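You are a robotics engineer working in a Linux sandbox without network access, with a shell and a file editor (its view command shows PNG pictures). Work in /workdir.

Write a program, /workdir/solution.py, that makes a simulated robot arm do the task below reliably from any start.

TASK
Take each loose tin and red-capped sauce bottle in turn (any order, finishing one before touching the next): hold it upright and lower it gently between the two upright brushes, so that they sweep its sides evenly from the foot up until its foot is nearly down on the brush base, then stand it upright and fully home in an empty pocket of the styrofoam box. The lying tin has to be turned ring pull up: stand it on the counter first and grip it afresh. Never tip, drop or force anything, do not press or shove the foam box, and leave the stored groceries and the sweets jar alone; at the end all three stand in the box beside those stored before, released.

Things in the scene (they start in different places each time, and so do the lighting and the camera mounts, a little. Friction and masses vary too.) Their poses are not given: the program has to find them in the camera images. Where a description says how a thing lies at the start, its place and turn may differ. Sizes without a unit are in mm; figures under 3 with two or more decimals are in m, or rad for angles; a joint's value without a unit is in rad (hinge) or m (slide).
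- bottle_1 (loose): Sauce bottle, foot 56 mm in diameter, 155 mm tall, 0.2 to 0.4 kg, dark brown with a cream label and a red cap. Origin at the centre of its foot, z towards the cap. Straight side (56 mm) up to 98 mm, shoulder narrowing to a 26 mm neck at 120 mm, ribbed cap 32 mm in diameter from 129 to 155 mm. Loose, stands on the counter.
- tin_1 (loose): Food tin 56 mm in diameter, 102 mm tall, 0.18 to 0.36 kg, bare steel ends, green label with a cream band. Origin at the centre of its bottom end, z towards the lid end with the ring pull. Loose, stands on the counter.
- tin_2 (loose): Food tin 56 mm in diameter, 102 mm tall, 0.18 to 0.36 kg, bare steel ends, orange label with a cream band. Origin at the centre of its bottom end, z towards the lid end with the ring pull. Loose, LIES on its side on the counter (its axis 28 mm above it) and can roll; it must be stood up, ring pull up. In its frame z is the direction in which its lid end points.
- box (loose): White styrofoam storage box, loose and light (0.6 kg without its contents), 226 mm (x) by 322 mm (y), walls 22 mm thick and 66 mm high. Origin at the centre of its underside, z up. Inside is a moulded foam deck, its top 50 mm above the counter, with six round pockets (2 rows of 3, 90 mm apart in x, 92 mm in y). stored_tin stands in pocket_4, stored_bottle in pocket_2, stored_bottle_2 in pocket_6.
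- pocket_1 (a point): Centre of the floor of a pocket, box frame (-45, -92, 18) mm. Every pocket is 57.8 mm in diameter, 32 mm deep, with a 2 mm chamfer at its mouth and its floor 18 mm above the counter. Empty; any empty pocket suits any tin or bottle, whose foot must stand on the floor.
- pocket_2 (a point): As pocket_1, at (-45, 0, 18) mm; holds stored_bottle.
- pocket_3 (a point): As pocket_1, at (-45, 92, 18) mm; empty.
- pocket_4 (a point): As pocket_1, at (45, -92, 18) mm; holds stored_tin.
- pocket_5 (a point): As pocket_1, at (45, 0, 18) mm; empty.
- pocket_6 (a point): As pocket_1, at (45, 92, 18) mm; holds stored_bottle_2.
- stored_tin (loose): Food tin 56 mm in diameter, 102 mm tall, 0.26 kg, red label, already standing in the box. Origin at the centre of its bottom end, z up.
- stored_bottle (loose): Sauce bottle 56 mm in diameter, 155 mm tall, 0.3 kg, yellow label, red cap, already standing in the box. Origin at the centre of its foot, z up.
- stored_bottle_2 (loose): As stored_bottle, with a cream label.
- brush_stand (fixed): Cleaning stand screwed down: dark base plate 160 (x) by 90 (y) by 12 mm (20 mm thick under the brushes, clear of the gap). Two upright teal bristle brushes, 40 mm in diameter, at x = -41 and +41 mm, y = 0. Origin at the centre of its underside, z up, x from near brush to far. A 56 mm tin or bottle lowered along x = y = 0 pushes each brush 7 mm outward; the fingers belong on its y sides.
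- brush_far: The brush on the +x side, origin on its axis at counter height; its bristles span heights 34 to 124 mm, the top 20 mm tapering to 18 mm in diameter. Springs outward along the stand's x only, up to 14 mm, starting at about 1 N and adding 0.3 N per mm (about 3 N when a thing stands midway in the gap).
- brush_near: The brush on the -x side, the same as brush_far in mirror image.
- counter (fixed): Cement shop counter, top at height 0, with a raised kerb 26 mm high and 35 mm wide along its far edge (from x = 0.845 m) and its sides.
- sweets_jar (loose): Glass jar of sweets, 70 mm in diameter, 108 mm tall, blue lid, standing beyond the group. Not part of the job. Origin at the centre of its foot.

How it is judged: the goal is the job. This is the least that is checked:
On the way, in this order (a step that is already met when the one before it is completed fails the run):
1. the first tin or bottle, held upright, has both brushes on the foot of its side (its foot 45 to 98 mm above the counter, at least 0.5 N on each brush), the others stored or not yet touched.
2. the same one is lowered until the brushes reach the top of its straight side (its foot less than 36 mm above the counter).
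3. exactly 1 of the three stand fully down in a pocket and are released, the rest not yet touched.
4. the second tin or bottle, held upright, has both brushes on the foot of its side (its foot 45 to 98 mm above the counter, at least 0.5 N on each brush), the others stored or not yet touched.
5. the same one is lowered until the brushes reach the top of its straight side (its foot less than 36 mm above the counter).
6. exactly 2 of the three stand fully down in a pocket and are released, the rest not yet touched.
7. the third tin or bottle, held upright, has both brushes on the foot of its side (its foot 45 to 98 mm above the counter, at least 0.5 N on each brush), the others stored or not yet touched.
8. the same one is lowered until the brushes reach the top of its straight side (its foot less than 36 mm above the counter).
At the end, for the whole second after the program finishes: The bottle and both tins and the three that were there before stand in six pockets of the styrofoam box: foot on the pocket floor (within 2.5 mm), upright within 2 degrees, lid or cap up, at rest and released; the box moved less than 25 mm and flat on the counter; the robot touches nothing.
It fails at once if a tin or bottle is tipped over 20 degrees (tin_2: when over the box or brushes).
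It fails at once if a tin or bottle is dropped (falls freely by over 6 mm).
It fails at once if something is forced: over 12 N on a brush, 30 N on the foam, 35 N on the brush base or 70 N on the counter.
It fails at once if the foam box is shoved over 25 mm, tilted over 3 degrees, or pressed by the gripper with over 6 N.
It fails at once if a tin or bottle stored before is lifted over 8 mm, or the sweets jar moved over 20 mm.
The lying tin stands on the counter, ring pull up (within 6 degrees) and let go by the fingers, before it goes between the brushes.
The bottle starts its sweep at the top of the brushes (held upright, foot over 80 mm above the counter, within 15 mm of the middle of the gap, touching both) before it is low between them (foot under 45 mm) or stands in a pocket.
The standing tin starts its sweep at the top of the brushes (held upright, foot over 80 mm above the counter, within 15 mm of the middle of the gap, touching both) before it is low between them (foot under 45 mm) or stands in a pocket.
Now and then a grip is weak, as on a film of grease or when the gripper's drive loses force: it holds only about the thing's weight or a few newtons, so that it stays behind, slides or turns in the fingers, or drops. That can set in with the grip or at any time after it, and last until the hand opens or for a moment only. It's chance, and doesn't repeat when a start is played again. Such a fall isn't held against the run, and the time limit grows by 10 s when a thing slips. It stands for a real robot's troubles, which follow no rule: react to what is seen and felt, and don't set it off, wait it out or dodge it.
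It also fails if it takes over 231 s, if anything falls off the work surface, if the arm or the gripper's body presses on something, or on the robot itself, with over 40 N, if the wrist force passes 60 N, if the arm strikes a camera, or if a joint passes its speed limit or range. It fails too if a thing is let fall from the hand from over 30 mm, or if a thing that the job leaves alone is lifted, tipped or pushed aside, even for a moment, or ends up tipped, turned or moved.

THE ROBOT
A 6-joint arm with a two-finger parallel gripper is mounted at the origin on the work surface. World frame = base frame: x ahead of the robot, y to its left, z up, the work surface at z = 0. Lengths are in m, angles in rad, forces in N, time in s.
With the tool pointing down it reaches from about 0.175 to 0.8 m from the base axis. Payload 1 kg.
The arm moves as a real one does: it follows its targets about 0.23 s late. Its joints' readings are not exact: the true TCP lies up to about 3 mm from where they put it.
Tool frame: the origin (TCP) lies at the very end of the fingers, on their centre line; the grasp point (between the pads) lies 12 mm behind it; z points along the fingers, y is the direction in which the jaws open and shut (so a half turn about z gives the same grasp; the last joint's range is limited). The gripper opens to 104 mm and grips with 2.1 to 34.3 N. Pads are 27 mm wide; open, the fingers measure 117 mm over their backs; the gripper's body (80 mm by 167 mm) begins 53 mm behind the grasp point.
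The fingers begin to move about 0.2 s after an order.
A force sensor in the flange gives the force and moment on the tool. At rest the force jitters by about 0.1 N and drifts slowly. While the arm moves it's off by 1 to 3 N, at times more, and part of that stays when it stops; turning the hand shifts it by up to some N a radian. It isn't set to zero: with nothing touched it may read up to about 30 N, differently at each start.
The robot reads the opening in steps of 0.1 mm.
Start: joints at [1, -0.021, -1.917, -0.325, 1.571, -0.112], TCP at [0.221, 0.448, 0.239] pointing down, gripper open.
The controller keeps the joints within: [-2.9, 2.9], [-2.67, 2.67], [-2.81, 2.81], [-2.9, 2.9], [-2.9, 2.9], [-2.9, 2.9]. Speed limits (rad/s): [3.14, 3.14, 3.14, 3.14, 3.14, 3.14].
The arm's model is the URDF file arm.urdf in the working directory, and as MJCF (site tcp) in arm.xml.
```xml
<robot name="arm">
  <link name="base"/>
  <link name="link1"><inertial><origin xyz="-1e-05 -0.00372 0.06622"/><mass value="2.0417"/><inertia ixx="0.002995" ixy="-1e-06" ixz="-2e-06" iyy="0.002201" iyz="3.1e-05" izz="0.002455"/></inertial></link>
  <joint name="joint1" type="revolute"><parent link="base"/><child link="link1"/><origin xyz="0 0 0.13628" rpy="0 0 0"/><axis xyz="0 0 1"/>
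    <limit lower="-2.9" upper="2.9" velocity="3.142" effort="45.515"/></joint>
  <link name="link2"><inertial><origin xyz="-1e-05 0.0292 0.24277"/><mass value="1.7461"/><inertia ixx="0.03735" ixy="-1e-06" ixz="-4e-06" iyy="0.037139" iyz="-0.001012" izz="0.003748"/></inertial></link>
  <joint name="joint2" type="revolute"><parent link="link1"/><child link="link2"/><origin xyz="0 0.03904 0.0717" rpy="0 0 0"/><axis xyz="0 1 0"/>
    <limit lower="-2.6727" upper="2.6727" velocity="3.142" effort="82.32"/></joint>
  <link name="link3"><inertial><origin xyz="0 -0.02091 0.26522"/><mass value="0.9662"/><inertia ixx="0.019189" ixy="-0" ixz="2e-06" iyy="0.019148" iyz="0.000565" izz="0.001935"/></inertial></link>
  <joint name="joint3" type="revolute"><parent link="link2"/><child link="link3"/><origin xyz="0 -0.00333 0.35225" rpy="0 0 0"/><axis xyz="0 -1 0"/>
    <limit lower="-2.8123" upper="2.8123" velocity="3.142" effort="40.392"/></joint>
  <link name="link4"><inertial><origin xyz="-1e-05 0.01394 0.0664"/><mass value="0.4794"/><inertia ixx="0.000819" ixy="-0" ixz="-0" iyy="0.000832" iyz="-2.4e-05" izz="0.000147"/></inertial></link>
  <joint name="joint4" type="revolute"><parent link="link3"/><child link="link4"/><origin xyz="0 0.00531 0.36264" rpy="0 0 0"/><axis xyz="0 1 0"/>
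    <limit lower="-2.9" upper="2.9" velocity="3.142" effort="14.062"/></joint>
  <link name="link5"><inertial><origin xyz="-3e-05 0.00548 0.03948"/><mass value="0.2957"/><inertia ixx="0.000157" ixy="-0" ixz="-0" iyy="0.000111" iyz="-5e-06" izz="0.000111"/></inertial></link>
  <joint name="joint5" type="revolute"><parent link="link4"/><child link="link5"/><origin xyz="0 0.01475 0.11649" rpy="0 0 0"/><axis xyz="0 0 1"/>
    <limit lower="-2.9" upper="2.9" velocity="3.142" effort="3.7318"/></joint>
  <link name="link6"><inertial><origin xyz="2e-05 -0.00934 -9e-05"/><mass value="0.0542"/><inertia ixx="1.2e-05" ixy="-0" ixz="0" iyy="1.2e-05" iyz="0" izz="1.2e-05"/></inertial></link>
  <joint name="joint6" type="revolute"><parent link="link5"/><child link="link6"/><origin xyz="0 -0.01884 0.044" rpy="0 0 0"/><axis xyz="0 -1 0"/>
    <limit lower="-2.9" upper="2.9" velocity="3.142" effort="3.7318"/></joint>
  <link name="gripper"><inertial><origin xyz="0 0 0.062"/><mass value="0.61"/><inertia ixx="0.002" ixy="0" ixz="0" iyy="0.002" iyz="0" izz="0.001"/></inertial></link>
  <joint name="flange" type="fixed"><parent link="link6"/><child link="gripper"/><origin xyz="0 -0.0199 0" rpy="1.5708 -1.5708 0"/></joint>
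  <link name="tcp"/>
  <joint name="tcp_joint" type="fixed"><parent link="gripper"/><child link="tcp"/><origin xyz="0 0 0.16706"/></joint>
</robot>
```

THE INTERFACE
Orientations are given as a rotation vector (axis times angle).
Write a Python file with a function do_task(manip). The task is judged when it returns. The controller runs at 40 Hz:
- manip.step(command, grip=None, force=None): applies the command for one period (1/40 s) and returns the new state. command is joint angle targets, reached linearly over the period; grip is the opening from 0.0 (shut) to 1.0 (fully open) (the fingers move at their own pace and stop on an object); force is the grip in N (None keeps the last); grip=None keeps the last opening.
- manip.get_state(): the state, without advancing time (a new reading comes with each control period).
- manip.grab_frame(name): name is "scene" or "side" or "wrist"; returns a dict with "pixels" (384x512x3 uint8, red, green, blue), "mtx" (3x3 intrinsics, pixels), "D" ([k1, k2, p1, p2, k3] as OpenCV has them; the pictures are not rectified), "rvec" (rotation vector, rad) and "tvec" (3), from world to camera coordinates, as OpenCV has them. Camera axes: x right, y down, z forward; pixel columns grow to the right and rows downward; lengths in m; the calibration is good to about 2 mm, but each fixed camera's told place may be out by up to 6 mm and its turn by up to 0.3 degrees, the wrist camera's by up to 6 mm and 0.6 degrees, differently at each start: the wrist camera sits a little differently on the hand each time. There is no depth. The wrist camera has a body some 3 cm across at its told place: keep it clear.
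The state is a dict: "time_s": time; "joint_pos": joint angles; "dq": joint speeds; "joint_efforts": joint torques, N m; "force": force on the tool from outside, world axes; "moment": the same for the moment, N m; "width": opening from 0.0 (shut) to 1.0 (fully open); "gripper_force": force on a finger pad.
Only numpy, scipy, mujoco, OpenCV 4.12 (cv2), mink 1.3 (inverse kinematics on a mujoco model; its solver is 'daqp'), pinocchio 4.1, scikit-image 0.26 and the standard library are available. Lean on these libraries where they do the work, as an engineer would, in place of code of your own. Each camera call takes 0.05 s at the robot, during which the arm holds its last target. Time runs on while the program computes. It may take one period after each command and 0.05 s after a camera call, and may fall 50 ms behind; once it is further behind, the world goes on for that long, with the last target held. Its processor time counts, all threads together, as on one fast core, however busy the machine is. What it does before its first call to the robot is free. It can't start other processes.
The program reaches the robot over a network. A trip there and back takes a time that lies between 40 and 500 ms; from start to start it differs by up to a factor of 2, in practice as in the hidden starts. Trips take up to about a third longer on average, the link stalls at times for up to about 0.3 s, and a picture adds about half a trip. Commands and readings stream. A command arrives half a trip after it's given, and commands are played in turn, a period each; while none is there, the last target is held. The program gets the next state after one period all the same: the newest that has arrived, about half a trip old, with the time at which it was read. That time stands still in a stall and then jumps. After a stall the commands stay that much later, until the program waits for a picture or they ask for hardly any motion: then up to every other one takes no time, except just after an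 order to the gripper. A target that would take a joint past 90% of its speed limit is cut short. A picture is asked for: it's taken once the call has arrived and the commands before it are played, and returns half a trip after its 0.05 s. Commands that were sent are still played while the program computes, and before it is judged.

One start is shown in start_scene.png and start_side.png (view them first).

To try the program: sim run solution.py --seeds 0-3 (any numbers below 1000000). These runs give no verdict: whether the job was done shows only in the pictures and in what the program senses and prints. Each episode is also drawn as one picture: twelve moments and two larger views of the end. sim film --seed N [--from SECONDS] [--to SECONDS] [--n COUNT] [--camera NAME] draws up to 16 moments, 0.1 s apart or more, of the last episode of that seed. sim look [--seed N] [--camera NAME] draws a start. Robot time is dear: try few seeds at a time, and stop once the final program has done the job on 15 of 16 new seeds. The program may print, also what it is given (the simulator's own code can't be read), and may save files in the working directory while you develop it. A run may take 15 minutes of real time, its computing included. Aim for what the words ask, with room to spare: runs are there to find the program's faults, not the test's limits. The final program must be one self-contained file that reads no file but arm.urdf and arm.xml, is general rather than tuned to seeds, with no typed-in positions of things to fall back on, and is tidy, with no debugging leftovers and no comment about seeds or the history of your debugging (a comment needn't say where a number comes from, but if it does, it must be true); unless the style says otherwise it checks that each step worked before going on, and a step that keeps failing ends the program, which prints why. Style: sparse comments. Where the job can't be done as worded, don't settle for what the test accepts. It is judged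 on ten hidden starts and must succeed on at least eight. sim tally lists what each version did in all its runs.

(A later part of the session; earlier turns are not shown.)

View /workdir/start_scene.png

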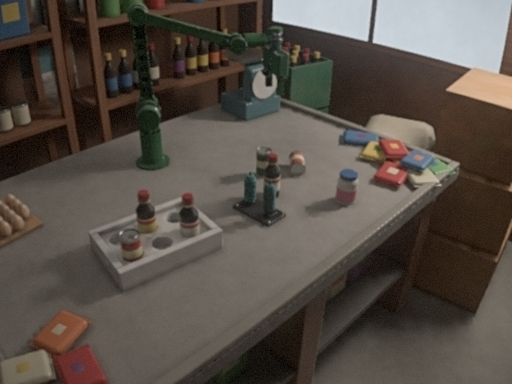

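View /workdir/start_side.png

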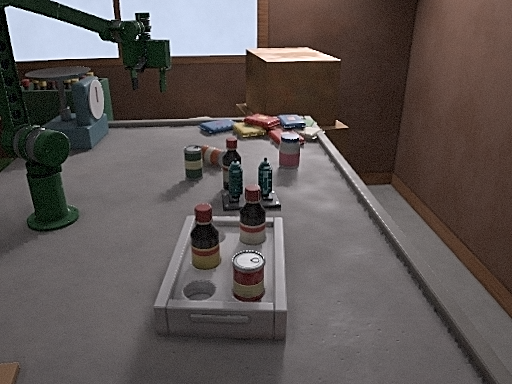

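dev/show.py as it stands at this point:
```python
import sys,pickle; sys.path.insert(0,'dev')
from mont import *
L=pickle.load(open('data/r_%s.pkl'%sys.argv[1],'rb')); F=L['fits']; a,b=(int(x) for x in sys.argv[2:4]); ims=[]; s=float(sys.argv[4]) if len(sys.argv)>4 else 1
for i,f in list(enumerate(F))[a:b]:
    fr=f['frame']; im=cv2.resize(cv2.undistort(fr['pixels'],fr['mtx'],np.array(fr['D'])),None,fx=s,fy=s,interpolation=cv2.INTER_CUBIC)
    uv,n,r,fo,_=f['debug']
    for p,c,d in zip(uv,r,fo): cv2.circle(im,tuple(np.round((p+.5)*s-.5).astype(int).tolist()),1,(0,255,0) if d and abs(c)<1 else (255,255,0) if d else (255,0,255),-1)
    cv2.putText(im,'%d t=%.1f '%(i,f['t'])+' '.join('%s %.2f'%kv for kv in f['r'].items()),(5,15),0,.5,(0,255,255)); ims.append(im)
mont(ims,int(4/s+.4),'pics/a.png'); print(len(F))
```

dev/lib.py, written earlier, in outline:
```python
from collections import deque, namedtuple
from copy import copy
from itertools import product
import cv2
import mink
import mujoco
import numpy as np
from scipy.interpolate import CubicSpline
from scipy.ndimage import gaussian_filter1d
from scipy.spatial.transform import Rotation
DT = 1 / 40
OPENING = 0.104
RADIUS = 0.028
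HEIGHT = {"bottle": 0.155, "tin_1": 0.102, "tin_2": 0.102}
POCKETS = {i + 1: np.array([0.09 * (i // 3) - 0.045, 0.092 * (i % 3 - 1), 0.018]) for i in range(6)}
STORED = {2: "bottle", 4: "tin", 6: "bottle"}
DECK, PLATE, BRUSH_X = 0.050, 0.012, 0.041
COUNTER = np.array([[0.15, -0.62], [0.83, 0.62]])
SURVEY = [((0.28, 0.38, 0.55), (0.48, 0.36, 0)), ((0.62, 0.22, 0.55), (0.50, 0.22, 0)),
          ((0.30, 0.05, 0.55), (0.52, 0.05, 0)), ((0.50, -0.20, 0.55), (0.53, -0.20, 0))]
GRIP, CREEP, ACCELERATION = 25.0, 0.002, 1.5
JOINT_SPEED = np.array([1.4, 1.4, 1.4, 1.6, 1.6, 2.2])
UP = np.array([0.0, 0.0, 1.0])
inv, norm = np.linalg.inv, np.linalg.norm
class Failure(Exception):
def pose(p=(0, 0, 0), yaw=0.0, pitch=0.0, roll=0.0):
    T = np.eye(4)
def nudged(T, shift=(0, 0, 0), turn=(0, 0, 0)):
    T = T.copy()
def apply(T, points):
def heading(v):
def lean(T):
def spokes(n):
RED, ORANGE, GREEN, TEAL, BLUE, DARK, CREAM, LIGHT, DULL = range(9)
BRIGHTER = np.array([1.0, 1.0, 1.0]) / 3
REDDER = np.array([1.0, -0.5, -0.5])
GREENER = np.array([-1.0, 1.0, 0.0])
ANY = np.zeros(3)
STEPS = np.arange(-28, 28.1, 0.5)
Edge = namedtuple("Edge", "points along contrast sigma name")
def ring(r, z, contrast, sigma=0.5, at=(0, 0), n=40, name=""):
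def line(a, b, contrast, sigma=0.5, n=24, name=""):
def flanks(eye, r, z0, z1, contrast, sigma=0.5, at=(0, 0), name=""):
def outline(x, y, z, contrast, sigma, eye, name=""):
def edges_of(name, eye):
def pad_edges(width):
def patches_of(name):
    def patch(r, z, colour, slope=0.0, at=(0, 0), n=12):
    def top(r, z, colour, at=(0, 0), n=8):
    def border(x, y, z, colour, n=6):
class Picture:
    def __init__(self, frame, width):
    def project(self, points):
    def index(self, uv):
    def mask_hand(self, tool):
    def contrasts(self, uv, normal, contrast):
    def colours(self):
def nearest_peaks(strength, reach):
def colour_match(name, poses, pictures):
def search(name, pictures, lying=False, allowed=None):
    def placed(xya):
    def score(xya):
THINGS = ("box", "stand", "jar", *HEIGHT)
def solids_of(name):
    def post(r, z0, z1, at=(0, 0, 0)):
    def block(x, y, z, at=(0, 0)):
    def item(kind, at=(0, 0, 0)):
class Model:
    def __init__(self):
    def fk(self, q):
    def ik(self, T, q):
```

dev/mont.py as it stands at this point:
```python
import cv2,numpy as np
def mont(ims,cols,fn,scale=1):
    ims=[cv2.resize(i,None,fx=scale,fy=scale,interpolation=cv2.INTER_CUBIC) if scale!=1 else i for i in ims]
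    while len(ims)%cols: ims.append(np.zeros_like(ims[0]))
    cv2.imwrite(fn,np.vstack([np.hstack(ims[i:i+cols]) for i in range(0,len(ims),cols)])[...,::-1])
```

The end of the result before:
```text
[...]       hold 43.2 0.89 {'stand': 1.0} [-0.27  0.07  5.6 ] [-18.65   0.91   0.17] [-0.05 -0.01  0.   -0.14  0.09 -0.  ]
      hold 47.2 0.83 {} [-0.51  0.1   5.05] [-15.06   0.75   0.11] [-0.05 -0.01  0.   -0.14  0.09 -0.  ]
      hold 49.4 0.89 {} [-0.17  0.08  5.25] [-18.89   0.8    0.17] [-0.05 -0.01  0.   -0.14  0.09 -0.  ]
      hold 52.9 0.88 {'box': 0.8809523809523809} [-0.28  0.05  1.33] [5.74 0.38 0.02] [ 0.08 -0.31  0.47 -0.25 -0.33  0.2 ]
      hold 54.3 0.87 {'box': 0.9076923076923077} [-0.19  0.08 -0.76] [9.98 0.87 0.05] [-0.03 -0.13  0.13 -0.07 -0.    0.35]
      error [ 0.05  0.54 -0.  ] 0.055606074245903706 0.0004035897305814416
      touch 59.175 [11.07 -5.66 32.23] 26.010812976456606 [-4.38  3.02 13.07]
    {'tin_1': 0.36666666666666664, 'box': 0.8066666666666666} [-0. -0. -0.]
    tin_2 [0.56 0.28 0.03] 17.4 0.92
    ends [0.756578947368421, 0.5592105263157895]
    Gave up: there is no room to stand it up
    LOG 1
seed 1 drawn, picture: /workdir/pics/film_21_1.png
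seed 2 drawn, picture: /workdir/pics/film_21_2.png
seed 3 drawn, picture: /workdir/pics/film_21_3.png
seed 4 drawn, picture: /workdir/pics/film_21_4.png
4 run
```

```bash
cd /workdir; python dev/show.py 1 12 30 1.3; cp pics/a.png pics/b.png; python - <<'E'
import sys,pickle; sys.path.insert(0,'dev')
from lib import *; from mont import mont
np.set_printoptions(precision=2,suppress=True,linewidth=200)
L=pickle.load(open('data/r_1.pkl','rb')); m=Model()
off=L['fits'][-1]['offsets']
for c in L['calls'][::3]:
    if c[0]=='step' and 54<c[1]['time_s']<60: print('%.2f'%c[1]['time_s'],m.fk(c[2]+off)[:3,3]*1e3,(m.fk(c[1]['joint_pos']+off)-m.fk(c[2]+off))[:3,3]*1e3,c[1]['force'],'%.1f %.1f'%(c[1]['gripper_force'],c[1]['width']*104))
L=pickle.load(open('data/r_2.pkl','rb'))
mont([c[1]['pixels'] for c in L['calls'] if c[0]=='frame'][1:5],2,'pics/a.png')
E
```

View /workdir/pics/b.png

View /workdir/pics/a.png

```text
29
54.02 [ 425.14 -237.2   125.26] [-0.12 -0.34  1.44] [-2.89  5.9  -4.44] 25.0 55.8
54.09 [ 425.14 -237.2   125.26] [-0.08 -0.35  0.86] [-3.25  6.16 -4.49] 25.0 55.8
54.31 [ 425.14 -237.2   125.26] [-0.01 -0.16  0.24] [-2.93  6.34 -4.57] 25.0 55.8
54.38 [ 425.14 -237.15  125.26] [ 0.   -0.15  0.14] [-3.12  6.1  -4.53] 25.0 55.8
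54.45 [ 425.16 -236.93  125.26] [-0.   -0.37  0.11] [-3.12  6.05 -4.16] 25.0 55.8
54.52 [ 425.18 -236.72  125.26] [-0.02 -0.52  0.07] [-3.18  6.13 -4.53] 25.0 55.8
54.60 [ 425.18 -236.66  125.26] [-0.03 -0.52  0.05] [-3.08  6.41 -4.49] 25.0 55.8
54.67 [ 425.18 -236.66  125.22] [-0.02 -0.42 -0.01] [-3.18  6.53 -4.69] 25.0 55.8
54.75 [ 425.18 -236.66  125.02] [-0.03 -0.25  0.13] [-2.88  6.79 -4.19] 25.0 55.8
54.83 [ 425.18 -236.66  124.54] [-0.04 -0.11  0.55] [-3.2   6.48 -4.17] 25.0 55.8
54.90 [ 425.18 -236.66  123.76] [-0.01 -0.08  1.33] [-3.49  6.25 -4.35] 25.0 55.8
54.98 [ 425.18 -236.66  122.69] [ 0.01 -0.06  2.38] [-3.41  6.43 -4.31] 25.0 55.8
55.06 [ 425.18 -236.66  121.39] [ 0.03 -0.05  3.53] [-2.89  6.43 -4.53] 25.0 55.8
55.13 [ 425.18 -236.67  119.95] [ 0.05 -0.03  4.51] [-2.87  6.55 -4.5 ] 25.0 55.8
55.21 [ 425.18 -236.67  118.47] [ 0.04 -0.03  5.19] [-3.01  6.6  -4.35] 25.0 55.8
55.28 [ 425.18 -236.67  117.06] [ 0.02 -0.    5.55] [-3.02  6.36 -4.45] 25.0 55.8
55.36 [ 425.18 -236.67  115.83] [ 0.   -0.01  5.57] [-3.45  6.38 -4.47] 25.0 55.8
55.43 [ 425.18 -236.67  114.85] [ 0.09 -0.17  5.39] [-3.53  6.35 -2.91] 25.0 55.8
55.51 [ 425.18 -236.67  114.17] [ 0.97 -0.6   5.96] [-4.47  6.71  0.27] 25.0 55.8
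55.58 [ 425.18 -236.67  113.79] [ 1.77 -0.91  6.29] [-4.48  6.97  2.75] 25.0 55.8
55.66 [ 425.18 -236.67  113.66] [ 2.64 -1.29  6.38] [-5.27  6.91  5.4 ] 25.0 55.8
55.73 [ 428.12 -238.06  120.  ] [ 0.27 -0.14 -0.01] [-5.15  7.01  6.89] 25.0 55.8
55.79 [ 428.11 -238.06  119.93] [ 0.63 -0.36  0.04] [-6.03  7.62  8.37] 25.0 55.8
55.88 [ 428.06 -238.04  119.45] [ 0.99 -0.51  0.49] [-5.1   7.4   7.71] 25.0 55.8
55.94 [ 427.96 -237.98  118.34] [ 1.11 -0.55  1.63] [-4.98  7.36  7.26] 25.0 55.8
56.02 [ 427.78 -237.9   116.5 ] [ 1.22 -0.56  3.48] [-4.25  6.62  5.16] 25.0 55.8
56.08 [ 427.53 -237.78  113.95] [ 1.47 -0.65  6.02] [-4.08  6.44  4.04] 25.0 55.8
56.17 [ 427.23 -237.64  110.82] [ 1.78 -0.85  9.16] [-4.19  6.84  3.23] 25.0 55.8
56.25 [ 426.89 -237.48  107.29] [ 2.54 -1.29 12.72] [-4.54  6.98  3.74] 25.0 55.8
56.30 [ 426.53 -237.31  103.59] [ 3.48 -1.83 16.39] [-5.24  7.5   5.66] 25.0 55.8
56.30 [ 426.18 -237.14   99.97] [ 3.83 -2.   20.01] [-5.24  7.5   5.66] 25.0 55.8
56.30 [ 425.86 -236.99   96.68] [ 4.15 -2.15 23.3 ] [-5.24  7.5   5.66] 25.0 55.8
56.56 [ 425.6  -236.86   93.92] [ 8.76 -4.82 25.91] [-7.51  8.73 18.  ] 25.0 55.8
56.63 [ 434.35 -241.68  119.83] [ 0.31 -0.14 -0.02] [-8.36  8.91 19.16] 25.0 55.8
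56.71 [ 434.35 -241.68  119.83] [ 1.66 -0.74 -0.02] [-7.61  8.26 18.89] 25.0 55.8
56.77 [ 434.35 -241.68  119.83] [ 3.16 -1.51 -0.01] [-8.39  9.53 24.3 ] 25.0 55.8
56.85 [ 434.35 -241.68  119.83] [ 4.65 -2.38 -0.08] [-8.83 10.35 28.67] 25.0 55.8
56.92 [ 434.35 -241.68  119.83] [ 4.97 -2.46  0.  ] [-6.33  7.6  19.53] 25.0 55.8
57.01 [ 434.35 -241.68  119.83] [ 4.24 -1.75  0.12] [-1.44  4.66 11.55] 25.0 55.8
57.08 [ 434.35 -241.68  119.83] [ 3.09 -1.11  0.21] [-2.08  4.98  5.26] 25.0 55.8
57.12 [ 434.35 -241.68  119.83] [ 2.62 -0.72  0.2 ] [-1.83  5.79  4.37] 25.0 55.8
57.23 [ 434.35 -241.68  119.83] [ 1.89 -0.26  0.25] [-2.13  5.45  2.35] 25.0 55.8
57.31 [ 434.35 -241.68  119.83] [ 1.48 -0.05  0.23] [-1.93  5.47  1.75] 25.0 55.8
57.38 [ 434.35 -241.68  119.83] [1.24 0.12 0.22] [-2.04  5.64  1.25] 25.0 55.8
57.45 [ 434.35 -241.68  119.83] [1.07 0.24 0.24] [-2.06  5.74  1.01] 25.0 55.8
57.52 [ 434.35 -241.68  119.83] [0.95 0.34 0.23] [-1.99  5.59  1.31] 25.0 55.8
57.61 [ 434.35 -241.68  119.83] [0.84 0.39 0.24] [-2.03  5.76  0.81] 25.0 55.8
57.68 [ 434.35 -241.68  119.83] [0.78 0.43 0.27] [-1.99  6.09  1.03] 25.0 55.8
57.73 [ 434.15 -241.58  118.9 ] [0.92 0.34 1.18] [-2.05  5.95  1.17] 25.0 55.8
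57.83 [ 433.95 -241.47  117.98] [1.03 0.28 2.1 ] [-1.81  5.94  1.26] 25.0 55.8
57.89 [ 433.75 -241.36  117.05] [1.24 0.18 3.01] [-1.87  5.73  1.66] 25.0 55.8
57.96 [ 433.54 -241.26  116.13] [1.43 0.08 3.95] [-1.82  5.71  2.14] 25.0 55.8
58.05 [ 433.33 -241.15  115.2 ] [ 1.64 -0.05  4.85] [-1.69  5.85  2.63] 25.0 55.8
58.11 [ 433.12 -241.04  114.28] [ 1.91 -0.27  5.71] [-2.56  5.77  4.18] 25.0 55.8
58.20 [ 432.98 -240.96  113.66] [ 2.22 -0.58  6.28] [-4.27  6.96  7.28] 25.0 55.8
58.28 [ 432.98 -240.96  113.66] [ 2.37 -0.71  6.23] [-5.63  7.51 10.  ] 25.0 55.8
58.35 [ 432.98 -240.96  113.66] [ 2.58 -0.87  6.26] [-5.65  7.87 11.2 ] 25.0 55.8
58.43 [ 432.98 -240.96  113.66] [ 2.83 -1.06  6.23] [-6.03  7.98 12.35] 25.0 55.8
58.51 [ 432.98 -240.96  113.66] [ 2.99 -1.17  6.21] [-6.31  8.23 13.56] 25.0 55.8
58.58 [ 432.98 -240.96  113.66] [ 3.11 -1.23  6.21] [-6.02  8.24 13.5 ] 25.0 55.8
58.65 [ 432.98 -240.96  113.66] [ 3.14 -1.27  6.2 ] [-6.48  8.68 13.79] 25.0 55.8
58.73 [ 432.98 -240.96  113.66] [ 3.19 -1.27  6.21] [-6.1   8.32 13.44] 25.0 55.8
58.80 [ 432.98 -240.96  113.66] [ 3.25 -1.33  6.19] [-6.38  8.54 13.89] 25.0 55.8
58.88 [ 432.98 -240.96  113.66] [ 3.27 -1.34  6.23] [-6.4   8.74 13.79] 25.0 55.8
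58.96 [ 432.98 -240.96  113.66] [ 3.26 -1.37  6.22] [-6.13  8.58 13.88] 25.0 55.8
59.01 [ 432.98 -240.96  113.66] [ 3.27 -1.34  6.23] [-6.34  8.64 14.07] 25.0 55.8
59.10 [ 432.98 -240.96  113.66] [ 3.26 -1.34  6.22] [-6.43  8.78 14.08] 25.0 55.8
59.17 [ 432.98 -240.96  113.66] [ 3.27 -1.36  6.22] [-6.19  8.56 14.21] 25.0 55.8
59.25 [ 432.98 -240.96  113.66] [ 3.26 -1.33  6.18] [-6.55  8.83 13.96] 25.0 55.8
59.32 [ 432.98 -240.96  113.66] [ 3.28 -1.34  6.23] [-6.22  8.86 14.13] 25.0 55.8
59.40 [ 432.98 -240.96  113.66] [ 3.28 -1.34  6.22] [-6.32  8.63 14.07] 25.0 55.8
59.48 [ 432.98 -240.96  113.66] [ 3.3  -1.34  6.24] [-6.38  8.58 14.01] 25.0 55.8
59.55 [ 432.98 -240.96  113.66] [-1.04  1.28 -0.27] [-3.5   6.7  -4.01] 0.0 66.0
59.63 [ 432.98 -240.96  113.66] [-1.66  1.64 -1.83] [-2.71  6.65 -2.24] 0.0 70.8
59.69 [ 432.98 -240.96  113.66] [-1.59  1.48 -1.92] [-2.7   6.51 -2.12] 0.0 71.4
59.78 [ 432.98 -240.96  113.66] [-1.8   0.73 -1.86] [-2.88  6.35 -2.24] 0.1 71.7
59.85 [ 432.98 -240.96  113.68] [-2.08  0.19 -1.93] [-3.21  6.18 -2.45] 0.1 71.7
59.93 [ 432.98 -240.96  114.65] [-2.22 -0.67 -2.65] [-3.38  6.32 -2.66] 0.1 71.7
59.99 [ 432.98 -240.96  118.31] [-1.94 -0.95 -5.96] [-2.91  6.56 -2.4 ] 0.1 71.7
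```

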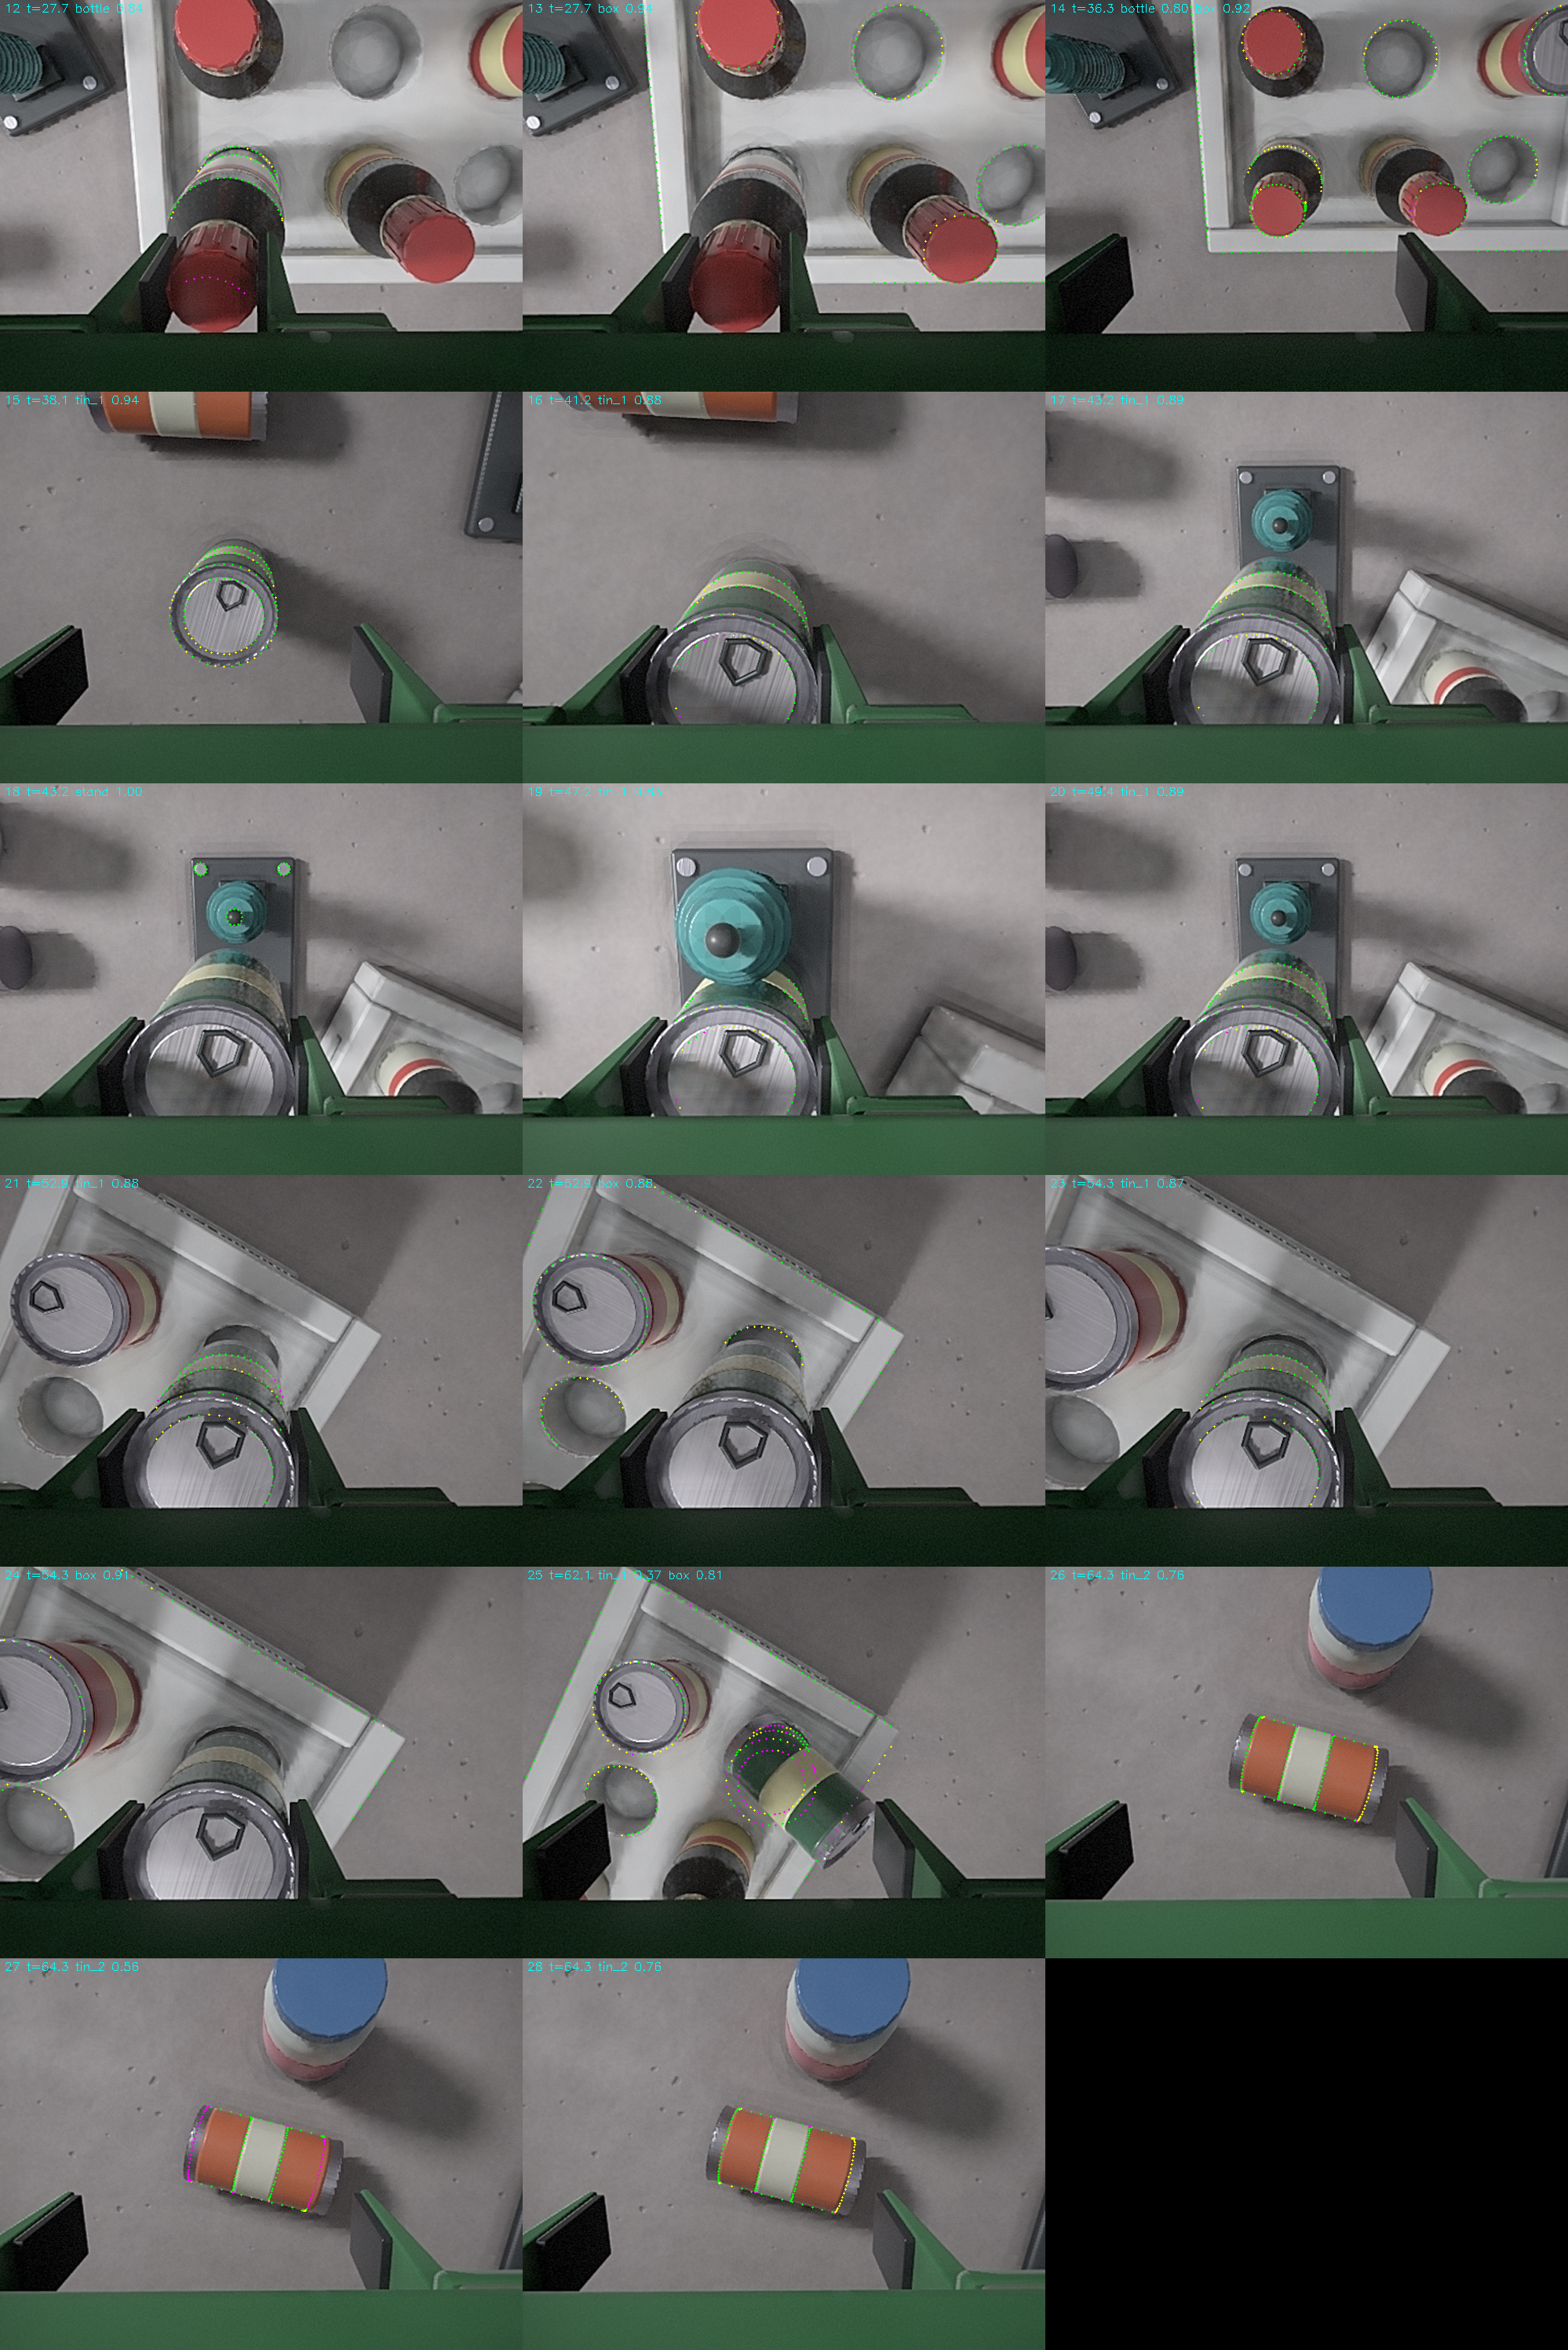

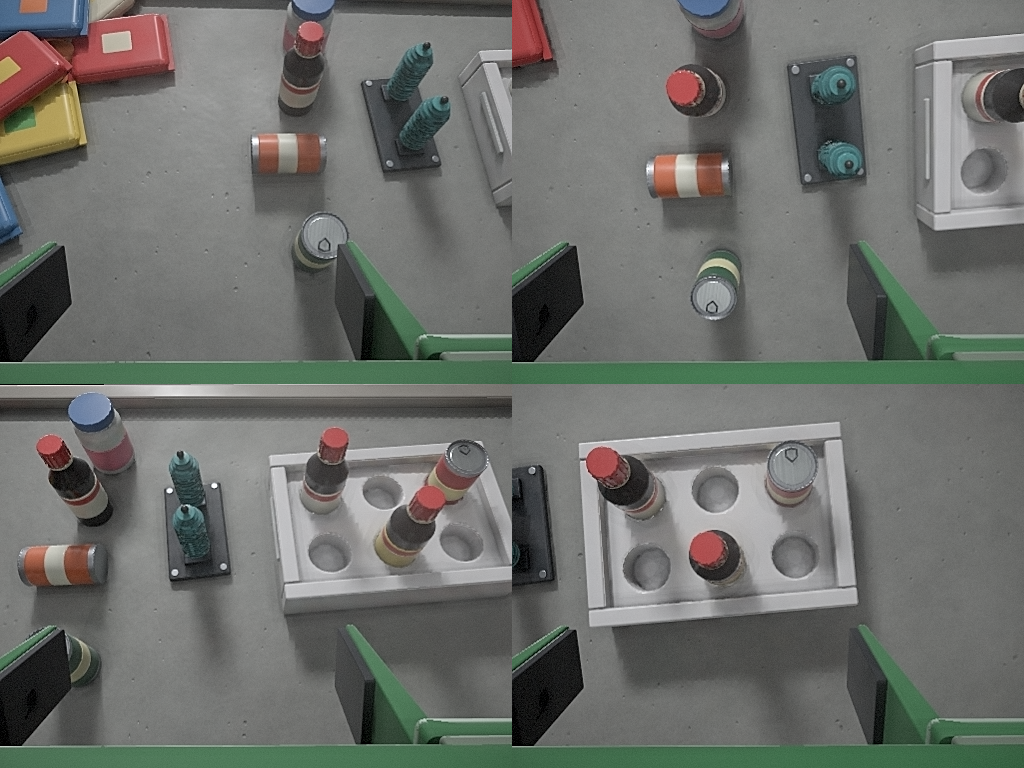

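```bash
cd /workdir; cat > dev/zoom.py <<'E'
import sys,pickle; sys.path.insert(0,'dev')
from lib import *; from mont import mont
np.set_printoptions(precision=2,suppress=True,linewidth=200)
m=Model(); ims=[]
for k in sys.argv[1:]:
    F=pickle.load(open('data/r_%s.pkl'%k,'rb'))['fits']
    for name,pk in (('bottle',3),('tin_1',1),('tin_2',5)):
        fs=[f for f in F if f['held']==name and f['names']==['box']]
        if not fs: ims.append(ims[-1]*0); continue
        f=fs[-1]; p=Picture(f['frame'],f['width']); tool=nudged(m.fk(f['q']+f['offsets']),f['sag'][:3],f['sag'][3:]); p.camera=tool@f['poses']['mount']
        T=tool@f['poses'][name]; c=p.project(apply(tool,(0.012,0,f['poses'][name][2,3]))); s=5; x0,y0=int(c[0]-65),int(c[1]-45)
        im=cv2.resize(cv2.undistort(f['frame']['pixels'],p.K,np.array(f['frame']['D']))[y0:y0+90,x0:x0+130],None,fx=s,fy=s,interpolation=cv2.INTER_CUBIC); im=cv2.convertScaleAbs(im,alpha=1.4)
        for TT,r,z,col in ((T,.028,0,(255,0,0)),(f['poses']['box']@pose(POCKETS[pk]),.0289,.03,(0,255,0)),(f['poses']['box']@pose(POCKETS[pk]),.0309,.032,(0,100,255))):
            for u in p.project(apply(TT,r*spokes(48)+z*UP)): cv2.circle(im,tuple(np.round((u-(x0,y0)+.5)*s-.5).astype(int).tolist()),1,col,-1)
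        ims.append(im); print(k,name,f['poses'][name][:3,3]*1e3,f['offsets']*1e3)
mont(ims,3,'pics/a.png')
E
python dev/zoom.py 1 2 3 4
```

View /workdir/pics/a.png

```text
1 bottle [ -0.07   0.   131.08] [-0.   -2.73  1.59  1.12 -3.05  1.25]
1 tin_1 [-0.1   0.   70.16] [-0.   -2.87  1.94  1.1  -2.97  1.84]
2 bottle [ -0.1    0.   131.05] [ 0.   -2.52  2.01  0.91 -3.07  0.94]
2 tin_1 [-0.05  0.   70.05] [ 0.   -2.38  2.04  0.93 -2.97  3.17]
2 tin_2 [-0.11  0.   70.16] [ 0.   -2.07  2.28  1.02 -3.32  2.5 ]
3 bottle [ -0.09   0.   131.06] [-0.   -2.85  1.86  1.52 -2.51  0.26]
3 tin_1 [-0.06  0.   70.12] [-0.   -2.18  2.45  1.62 -2.44  2.38]
3 tin_2 [-0.09  0.   70.17] [-0.   -2.11  2.15  1.09 -2.63  3.03]
4 bottle [ -0.09   0.   131.09] [-0.   -2.53  1.95  1.33 -2.86  0.05]
4 tin_1 [-0.07  0.   70.16] [-0.   -3.01  2.08  1.57 -3.01  1.77]
4 tin_2 [-0.07  0.   70.27] [-0.   -3.58  1.61  1.67 -3.52  2.52]
```

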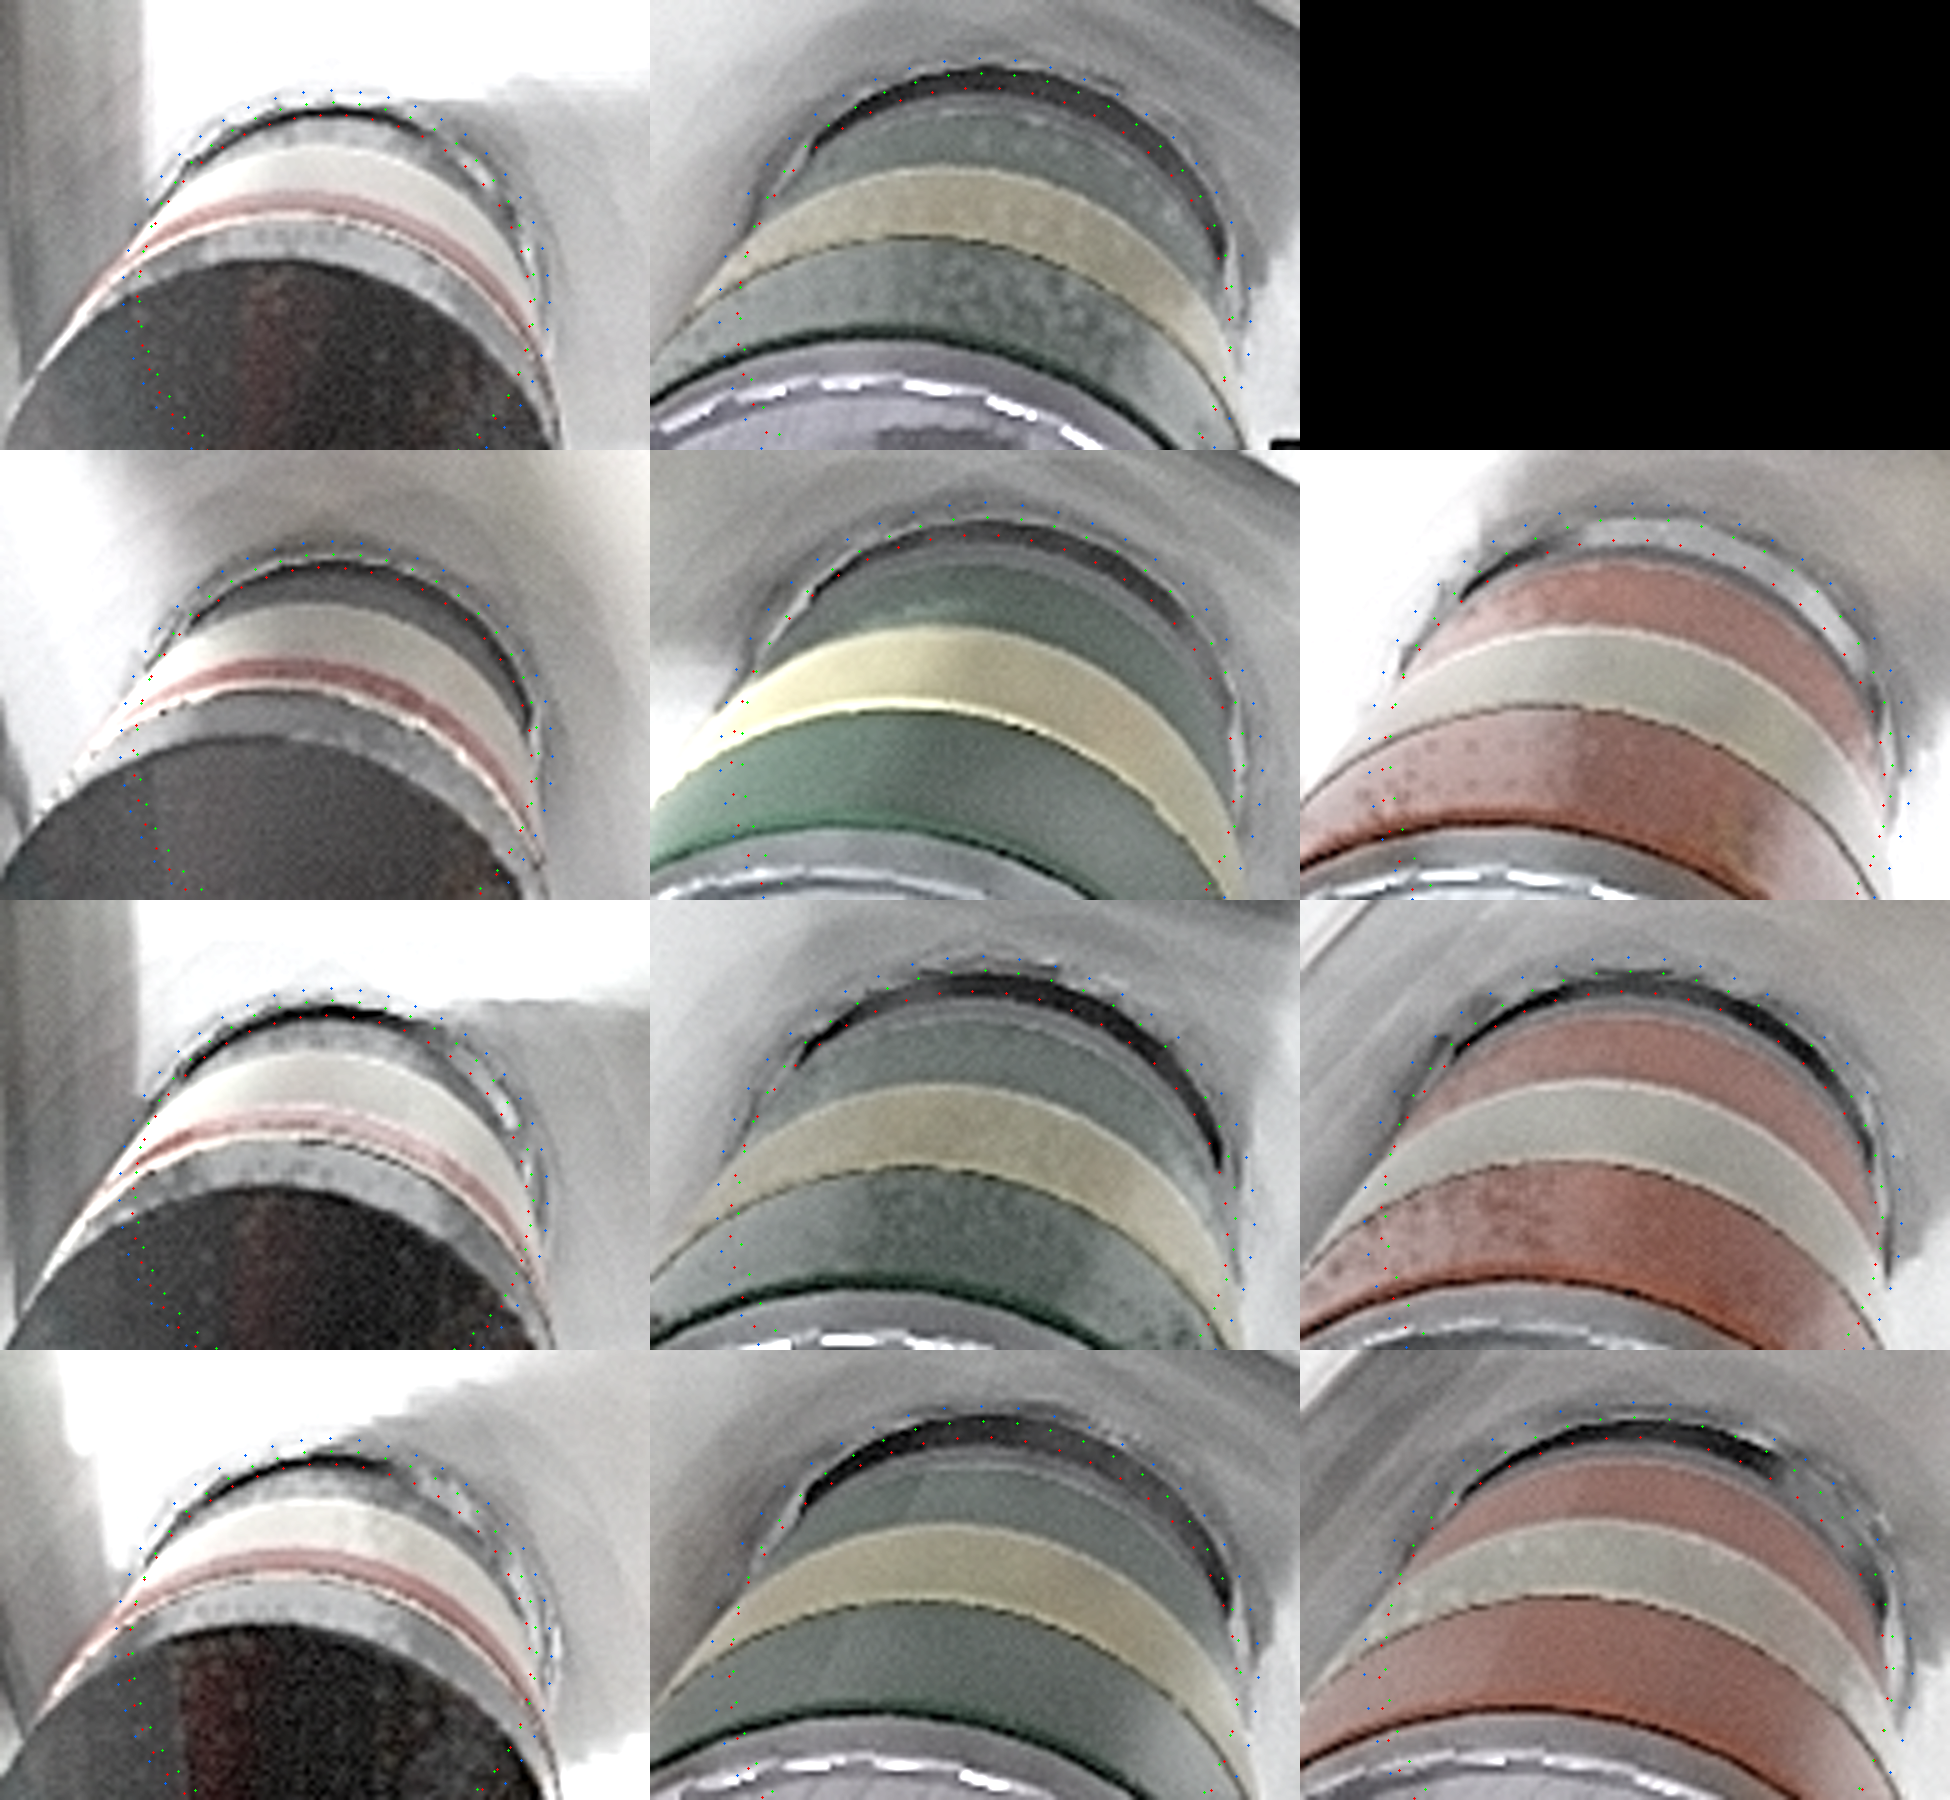

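```bash
cd /workdir; cat > dev/trace.py <<'E'
import sys,pickle; sys.path.insert(0,'dev')
from lib import *
np.set_printoptions(precision=1,suppress=True,linewidth=250)
m=Model()
for k in sys.argv[1:]:
    L=pickle.load(open('data/r_%s.pkl'%k,'rb')); F=L['fits']; S=[c for c in L['calls'] if c[0]=='step']
    for name in HEIGHT:
        fs=[f for f in F if f['held']==name and 'box' in f['names']]
        if not fs: continue
        f=fs[-1]; rows=[]
        for c in S:
            if c[1]['time_s']>f['t']:
                if c[3]: break
                T=m.fk(c[1]['joint_pos']+f['offsets']); rows.append(np.r_[(T@f['poses'][name])[2,3]*1e3,c[1]['force']@T[:3,:3]*(1,1,-1)])
        r=np.array(rows); r[:,1:]-=r[:8,1:].mean(0); b=[r[(r[:,0]>z)&(r[:,0]<=z+2)] for z in range(52,15,-2)]
        print(k,name,'z 53,51..17')
        for j in (1,2,3): print('   ','xyz'[j-1],np.array([x[np.abs(x[:,j]).argmax(),j] if len(x) else 0 for x in b]))
E
python dev/trace.py 0 2 3 4; sed -i 's/^for si,fn in enumerate(sorted(glob.glob(.data\/p2_\*.))):/&/' dev/ba.py
```

```text
0 bottle z 53,51..17
    x [ 0.6  0.5  0.6  0.5  0.5  0.4  0.3  0.2  0.4  0.6  0.5  0.3  0.   0.   0.   0.8  0.9 -1.9  0. ]
    y [-0.6 -0.3  0.7  0.4 -0.2 -0.5 -0.7 -0.5 -0.7  0.5  0.3  0.2  0.   0.   0.  -0.2  0.6  0.4  0. ]
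    z [ 0.4  0.2 -0.3 -0.3 -0.6 -0.6 -0.1 -0.2 -0.3  0.1  0.1  0.6  0.   0.   0.  -0.6 -0.3  9.3  0. ]
0 tin_1 z 53,51..17
    x [-0.6 -0.5 -0.4 -0.4 -0.6 -0.4 -0.5 -0.1 -0.3  0.1 -0.3  0.1  0.1 -0.3 -0.4 -0.2 -0.3 -0.7 -1.1]
    y [-0.3  0.3 -0.3 -0.4 -0.7 -0.6 -0.5  0.4 -0.6 -0.6  0.2  0.2 -0.4 -0.3 -0.7 -0.7 -0.9 -0.7 -0.5]
    z [-0.5 -0.7 -0.6 -0.4 -0.4 -0.6 -0.3 -0.3  0.5 -0.4 -0.6 -0.9 -0.5 -0.9 -0.6 -0.4 -0.3  0.4  2. ]
0 tin_2 z 53,51..17
    x [ 0.4  0.4  0.5  0.3  0.3 -0.6  0.  -0.4 -0.6 -0.3 -0.4  0.2  0.4  0.3 -0.3  0.4  0.5  0.6 -0.4]
    y [ 0.3  0.4  0.4  0.5  0.5  0.6  0.4  0.2  0.2  0.6  0.5  0.5  0.4 -0.1  0.6  0.3  0.4 -0.6  0.6]
    z [ 0.3  0.4 -0.2 -0.2 -0.4 -0.5 -0.3 -0.   0.5  0.6  0.1  0.4  0.6 -0.4 -0.5 -0.2 -0.6 -0.7 -0.5]
2 bottle z 53,51..17
    x [ 0.5  0.4  0.5  0.3  0.6  0.5  0.2  0.8  0.3  0.8 -0.2 -0.4 -0.1  0.4  0.5  0.1 -0.4 -2.4  0. ]
    y [ 0.5  0.5 -0.1 -0.3 -0.6 -0.5 -0.3 -0.1  0.2 -0.2  0.1  0.1  0.3  0.3  0.5 -0.2  0.4 -0.6  0. ]
    z [ 0.5 -0.2  0.3 -0.2 -0.2  0.4  0.3  0.3  0.2  0.2  0.3 -0.1 -0.3  0.7 -0.3 -0.1  0.6  9.3  0. ]
2 tin_1 z 53,51..17
    x [-0.2 -0.3 -0.3 -0.1 -0.4 -0.4  0.5  0.6  0.3  0.6  0.4  0.3  0.   0.2 -0.5 -0.1  0.2 -0.5 -1.6]
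    y [-0.5 -0.6 -0.4 -0.4 -0.2 -0.4 -0.2  0.2  0.2 -0.  -0.1 -0.5 -0.2 -0.3 -0.3 -0.1  0.4 -0.8  0.7]
    z [ 0.6  0.4  0.3  0.5  0.4  0.7  0.4 -0.3 -0.4 -0.3 -0.1 -0.4  0.3  0.2  0.7  0.7  0.2  2.1  8.5]
2 tin_2 z 53,51..17
    x [ 0.4  0.5  0.4  0.3  0.4  0.4 -0.3  0.3  0.1 -0.3 -0.4  0.  -0.3  0.3  0.5  0.8  0.5  2.4  0. ]
    y [ 0.3 -0.6 -0.3 -0.8 -0.3  0.5  0.4 -0.2 -0.3 -0.2 -0.4 -0.5 -0.4 -0.3 -0.3 -0.3 -0.2  3.2  0. ]
    z [ 0.6  0.2 -0.3 -0.7 -0.4  0.3  0.5  0.6  0.1  0.1  0.1  0.4 -0.2 -0.1 -0.3 -0.2 -0.4  9.3  0. ]
3 bottle z 53,51..17
    x [ 0.6  0.6  0.3  0.3  0.2 -0.3 -0.3 -0.4 -0.4 -0.6 -0.3 -0.7 -0.5 -0.4 -0.3  0.2 -0.3 -2.9 -3.2]
    y [ 0.5 -0.2 -0.4 -0.3  0.8  0.4  0.6  0.3 -0.4  0.2 -0.1  0.6  0.6  0.7  0.7  0.4 -0.6 -0.5 -0.7]
    z [-0.4  0.4 -0.3 -0.5 -0.7 -0.6 -0.2  0.4  0.4 -0.2 -0.8 -0.5 -1.  -0.2 -0.5 -0.8 -0.6  9.6  9.9]
3 tin_1 z 53,51..17
    x [-0.4 -0.5  0.   0.2 -0.7 -0.6 -0.5  0.3  0.4 -0.1 -0.4 -0.1 -0.2 -0.2 -0.1 -0.3 -0.4 -1.4 -1.7]
    y [-0.4 -0.4  0.   0.4 -0.3 -0.3  0.3  0.4 -0.5 -0.7 -0.7 -0.4 -0.1 -0.4 -0.2 -0.2 -0.3  1.7  1.7]
    z [-0.3  1.   0.  -0.4 -0.5 -0.6 -0.3  0.5 -0.1 -0.6 -0.9 -0.  -0.2  0.1  0.6 -0.8  0.2  8.7  8.9]
3 tin_2 z 53,51..17
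    x [ 0.3 -0.3  0.2  0.1 -0.3  0.4  0.4  0.5  0.4  0.5  0.7  0.4  0.5  0.3 -0.2  0.2  0.5  0.6 -4.2]
    y [-0.6 -0.8 -0.5 -0.7 -0.4 -0.5 -0.3 -0.5 -0.6 -0.4 -0.5 -0.4 -0.5 -0.3 -0.3  0.3 -0.4 -0.5  2.3]
    z [-0.2  0.2 -0.2 -0.4 -0.4 -0.5 -0.5 -0.3  0.3  0.5  0.2 -0.2 -1.  -0.7 -0.4 -0.6 -0.4 -0.6  8.6]
4 bottle z 53,51..17
    x [-0.3 -0.4  0.3 -0.3 -0.5 -0.4  0.2  0.  -0.2 -0.2  0.9  0.5  0.1 -0.2  0.2 -0.1  0.5 -2.4  0. ]
    y [-0.7 -0.9 -0.6 -0.8 -0.7 -0.8 -0.8 -0.7 -0.8 -0.7 -0.5 -0.6 -0.4 -1.  -0.4 -0.3 -0.3 -0.8  0. ]
    z [0.7 0.6 0.3 0.5 0.6 0.6 0.6 0.4 0.4 0.7 0.9 0.8 0.5 1.  0.7 0.4 0.5 9.6 0. ]
4 tin_1 z 53,51..17
    x [-0.6 -0.3  1.3  1.5  1.7  2.3  1.7  2.7  0.   3.3  3.8  4.   3.9  3.7  3.4  3.9  4.   4.3  4.1]
    y [-0.2  0.7  2.9  3.   4.8  3.7  1.4  0.6  0.   0.5  0.1 -0.5 -0.1  0.   0.6 -0.3  0.5  2.1  2.6]
    z [-0.6  1.9  7.7  7.8 12.3 12.8  2.7 -0.8  0.  -0.7  0.1  0.7  0.2  0.6  0.8  0.4  0.7  0.9  1. ]
4 tin_2 z 53,51..17
    x [-0.4  0.3 -0.2 -0.5  0.2 -0.4  0.2  0.6  0.2  0.4  0.3  0.   0.2  0.4  0.4 -0.4 -0.6 -0.4 -4.3]
    y [-0.4  0.4 -0.5 -0.6 -0.6 -0.4 -0.6 -0.7 -0.6 -0.5 -0.6 -0.6 -0.4 -0.2 -0.7 -0.4 -0.7 -0.7  2.9]
    z [-0.3  0.4 -0.3  0.5 -0.4  0.2  0.3  0.3  0.6 -0.4 -0.9 -0.6 -0.9  0.  -0.1 -0.2  0.3 -0.3  9.2]
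```

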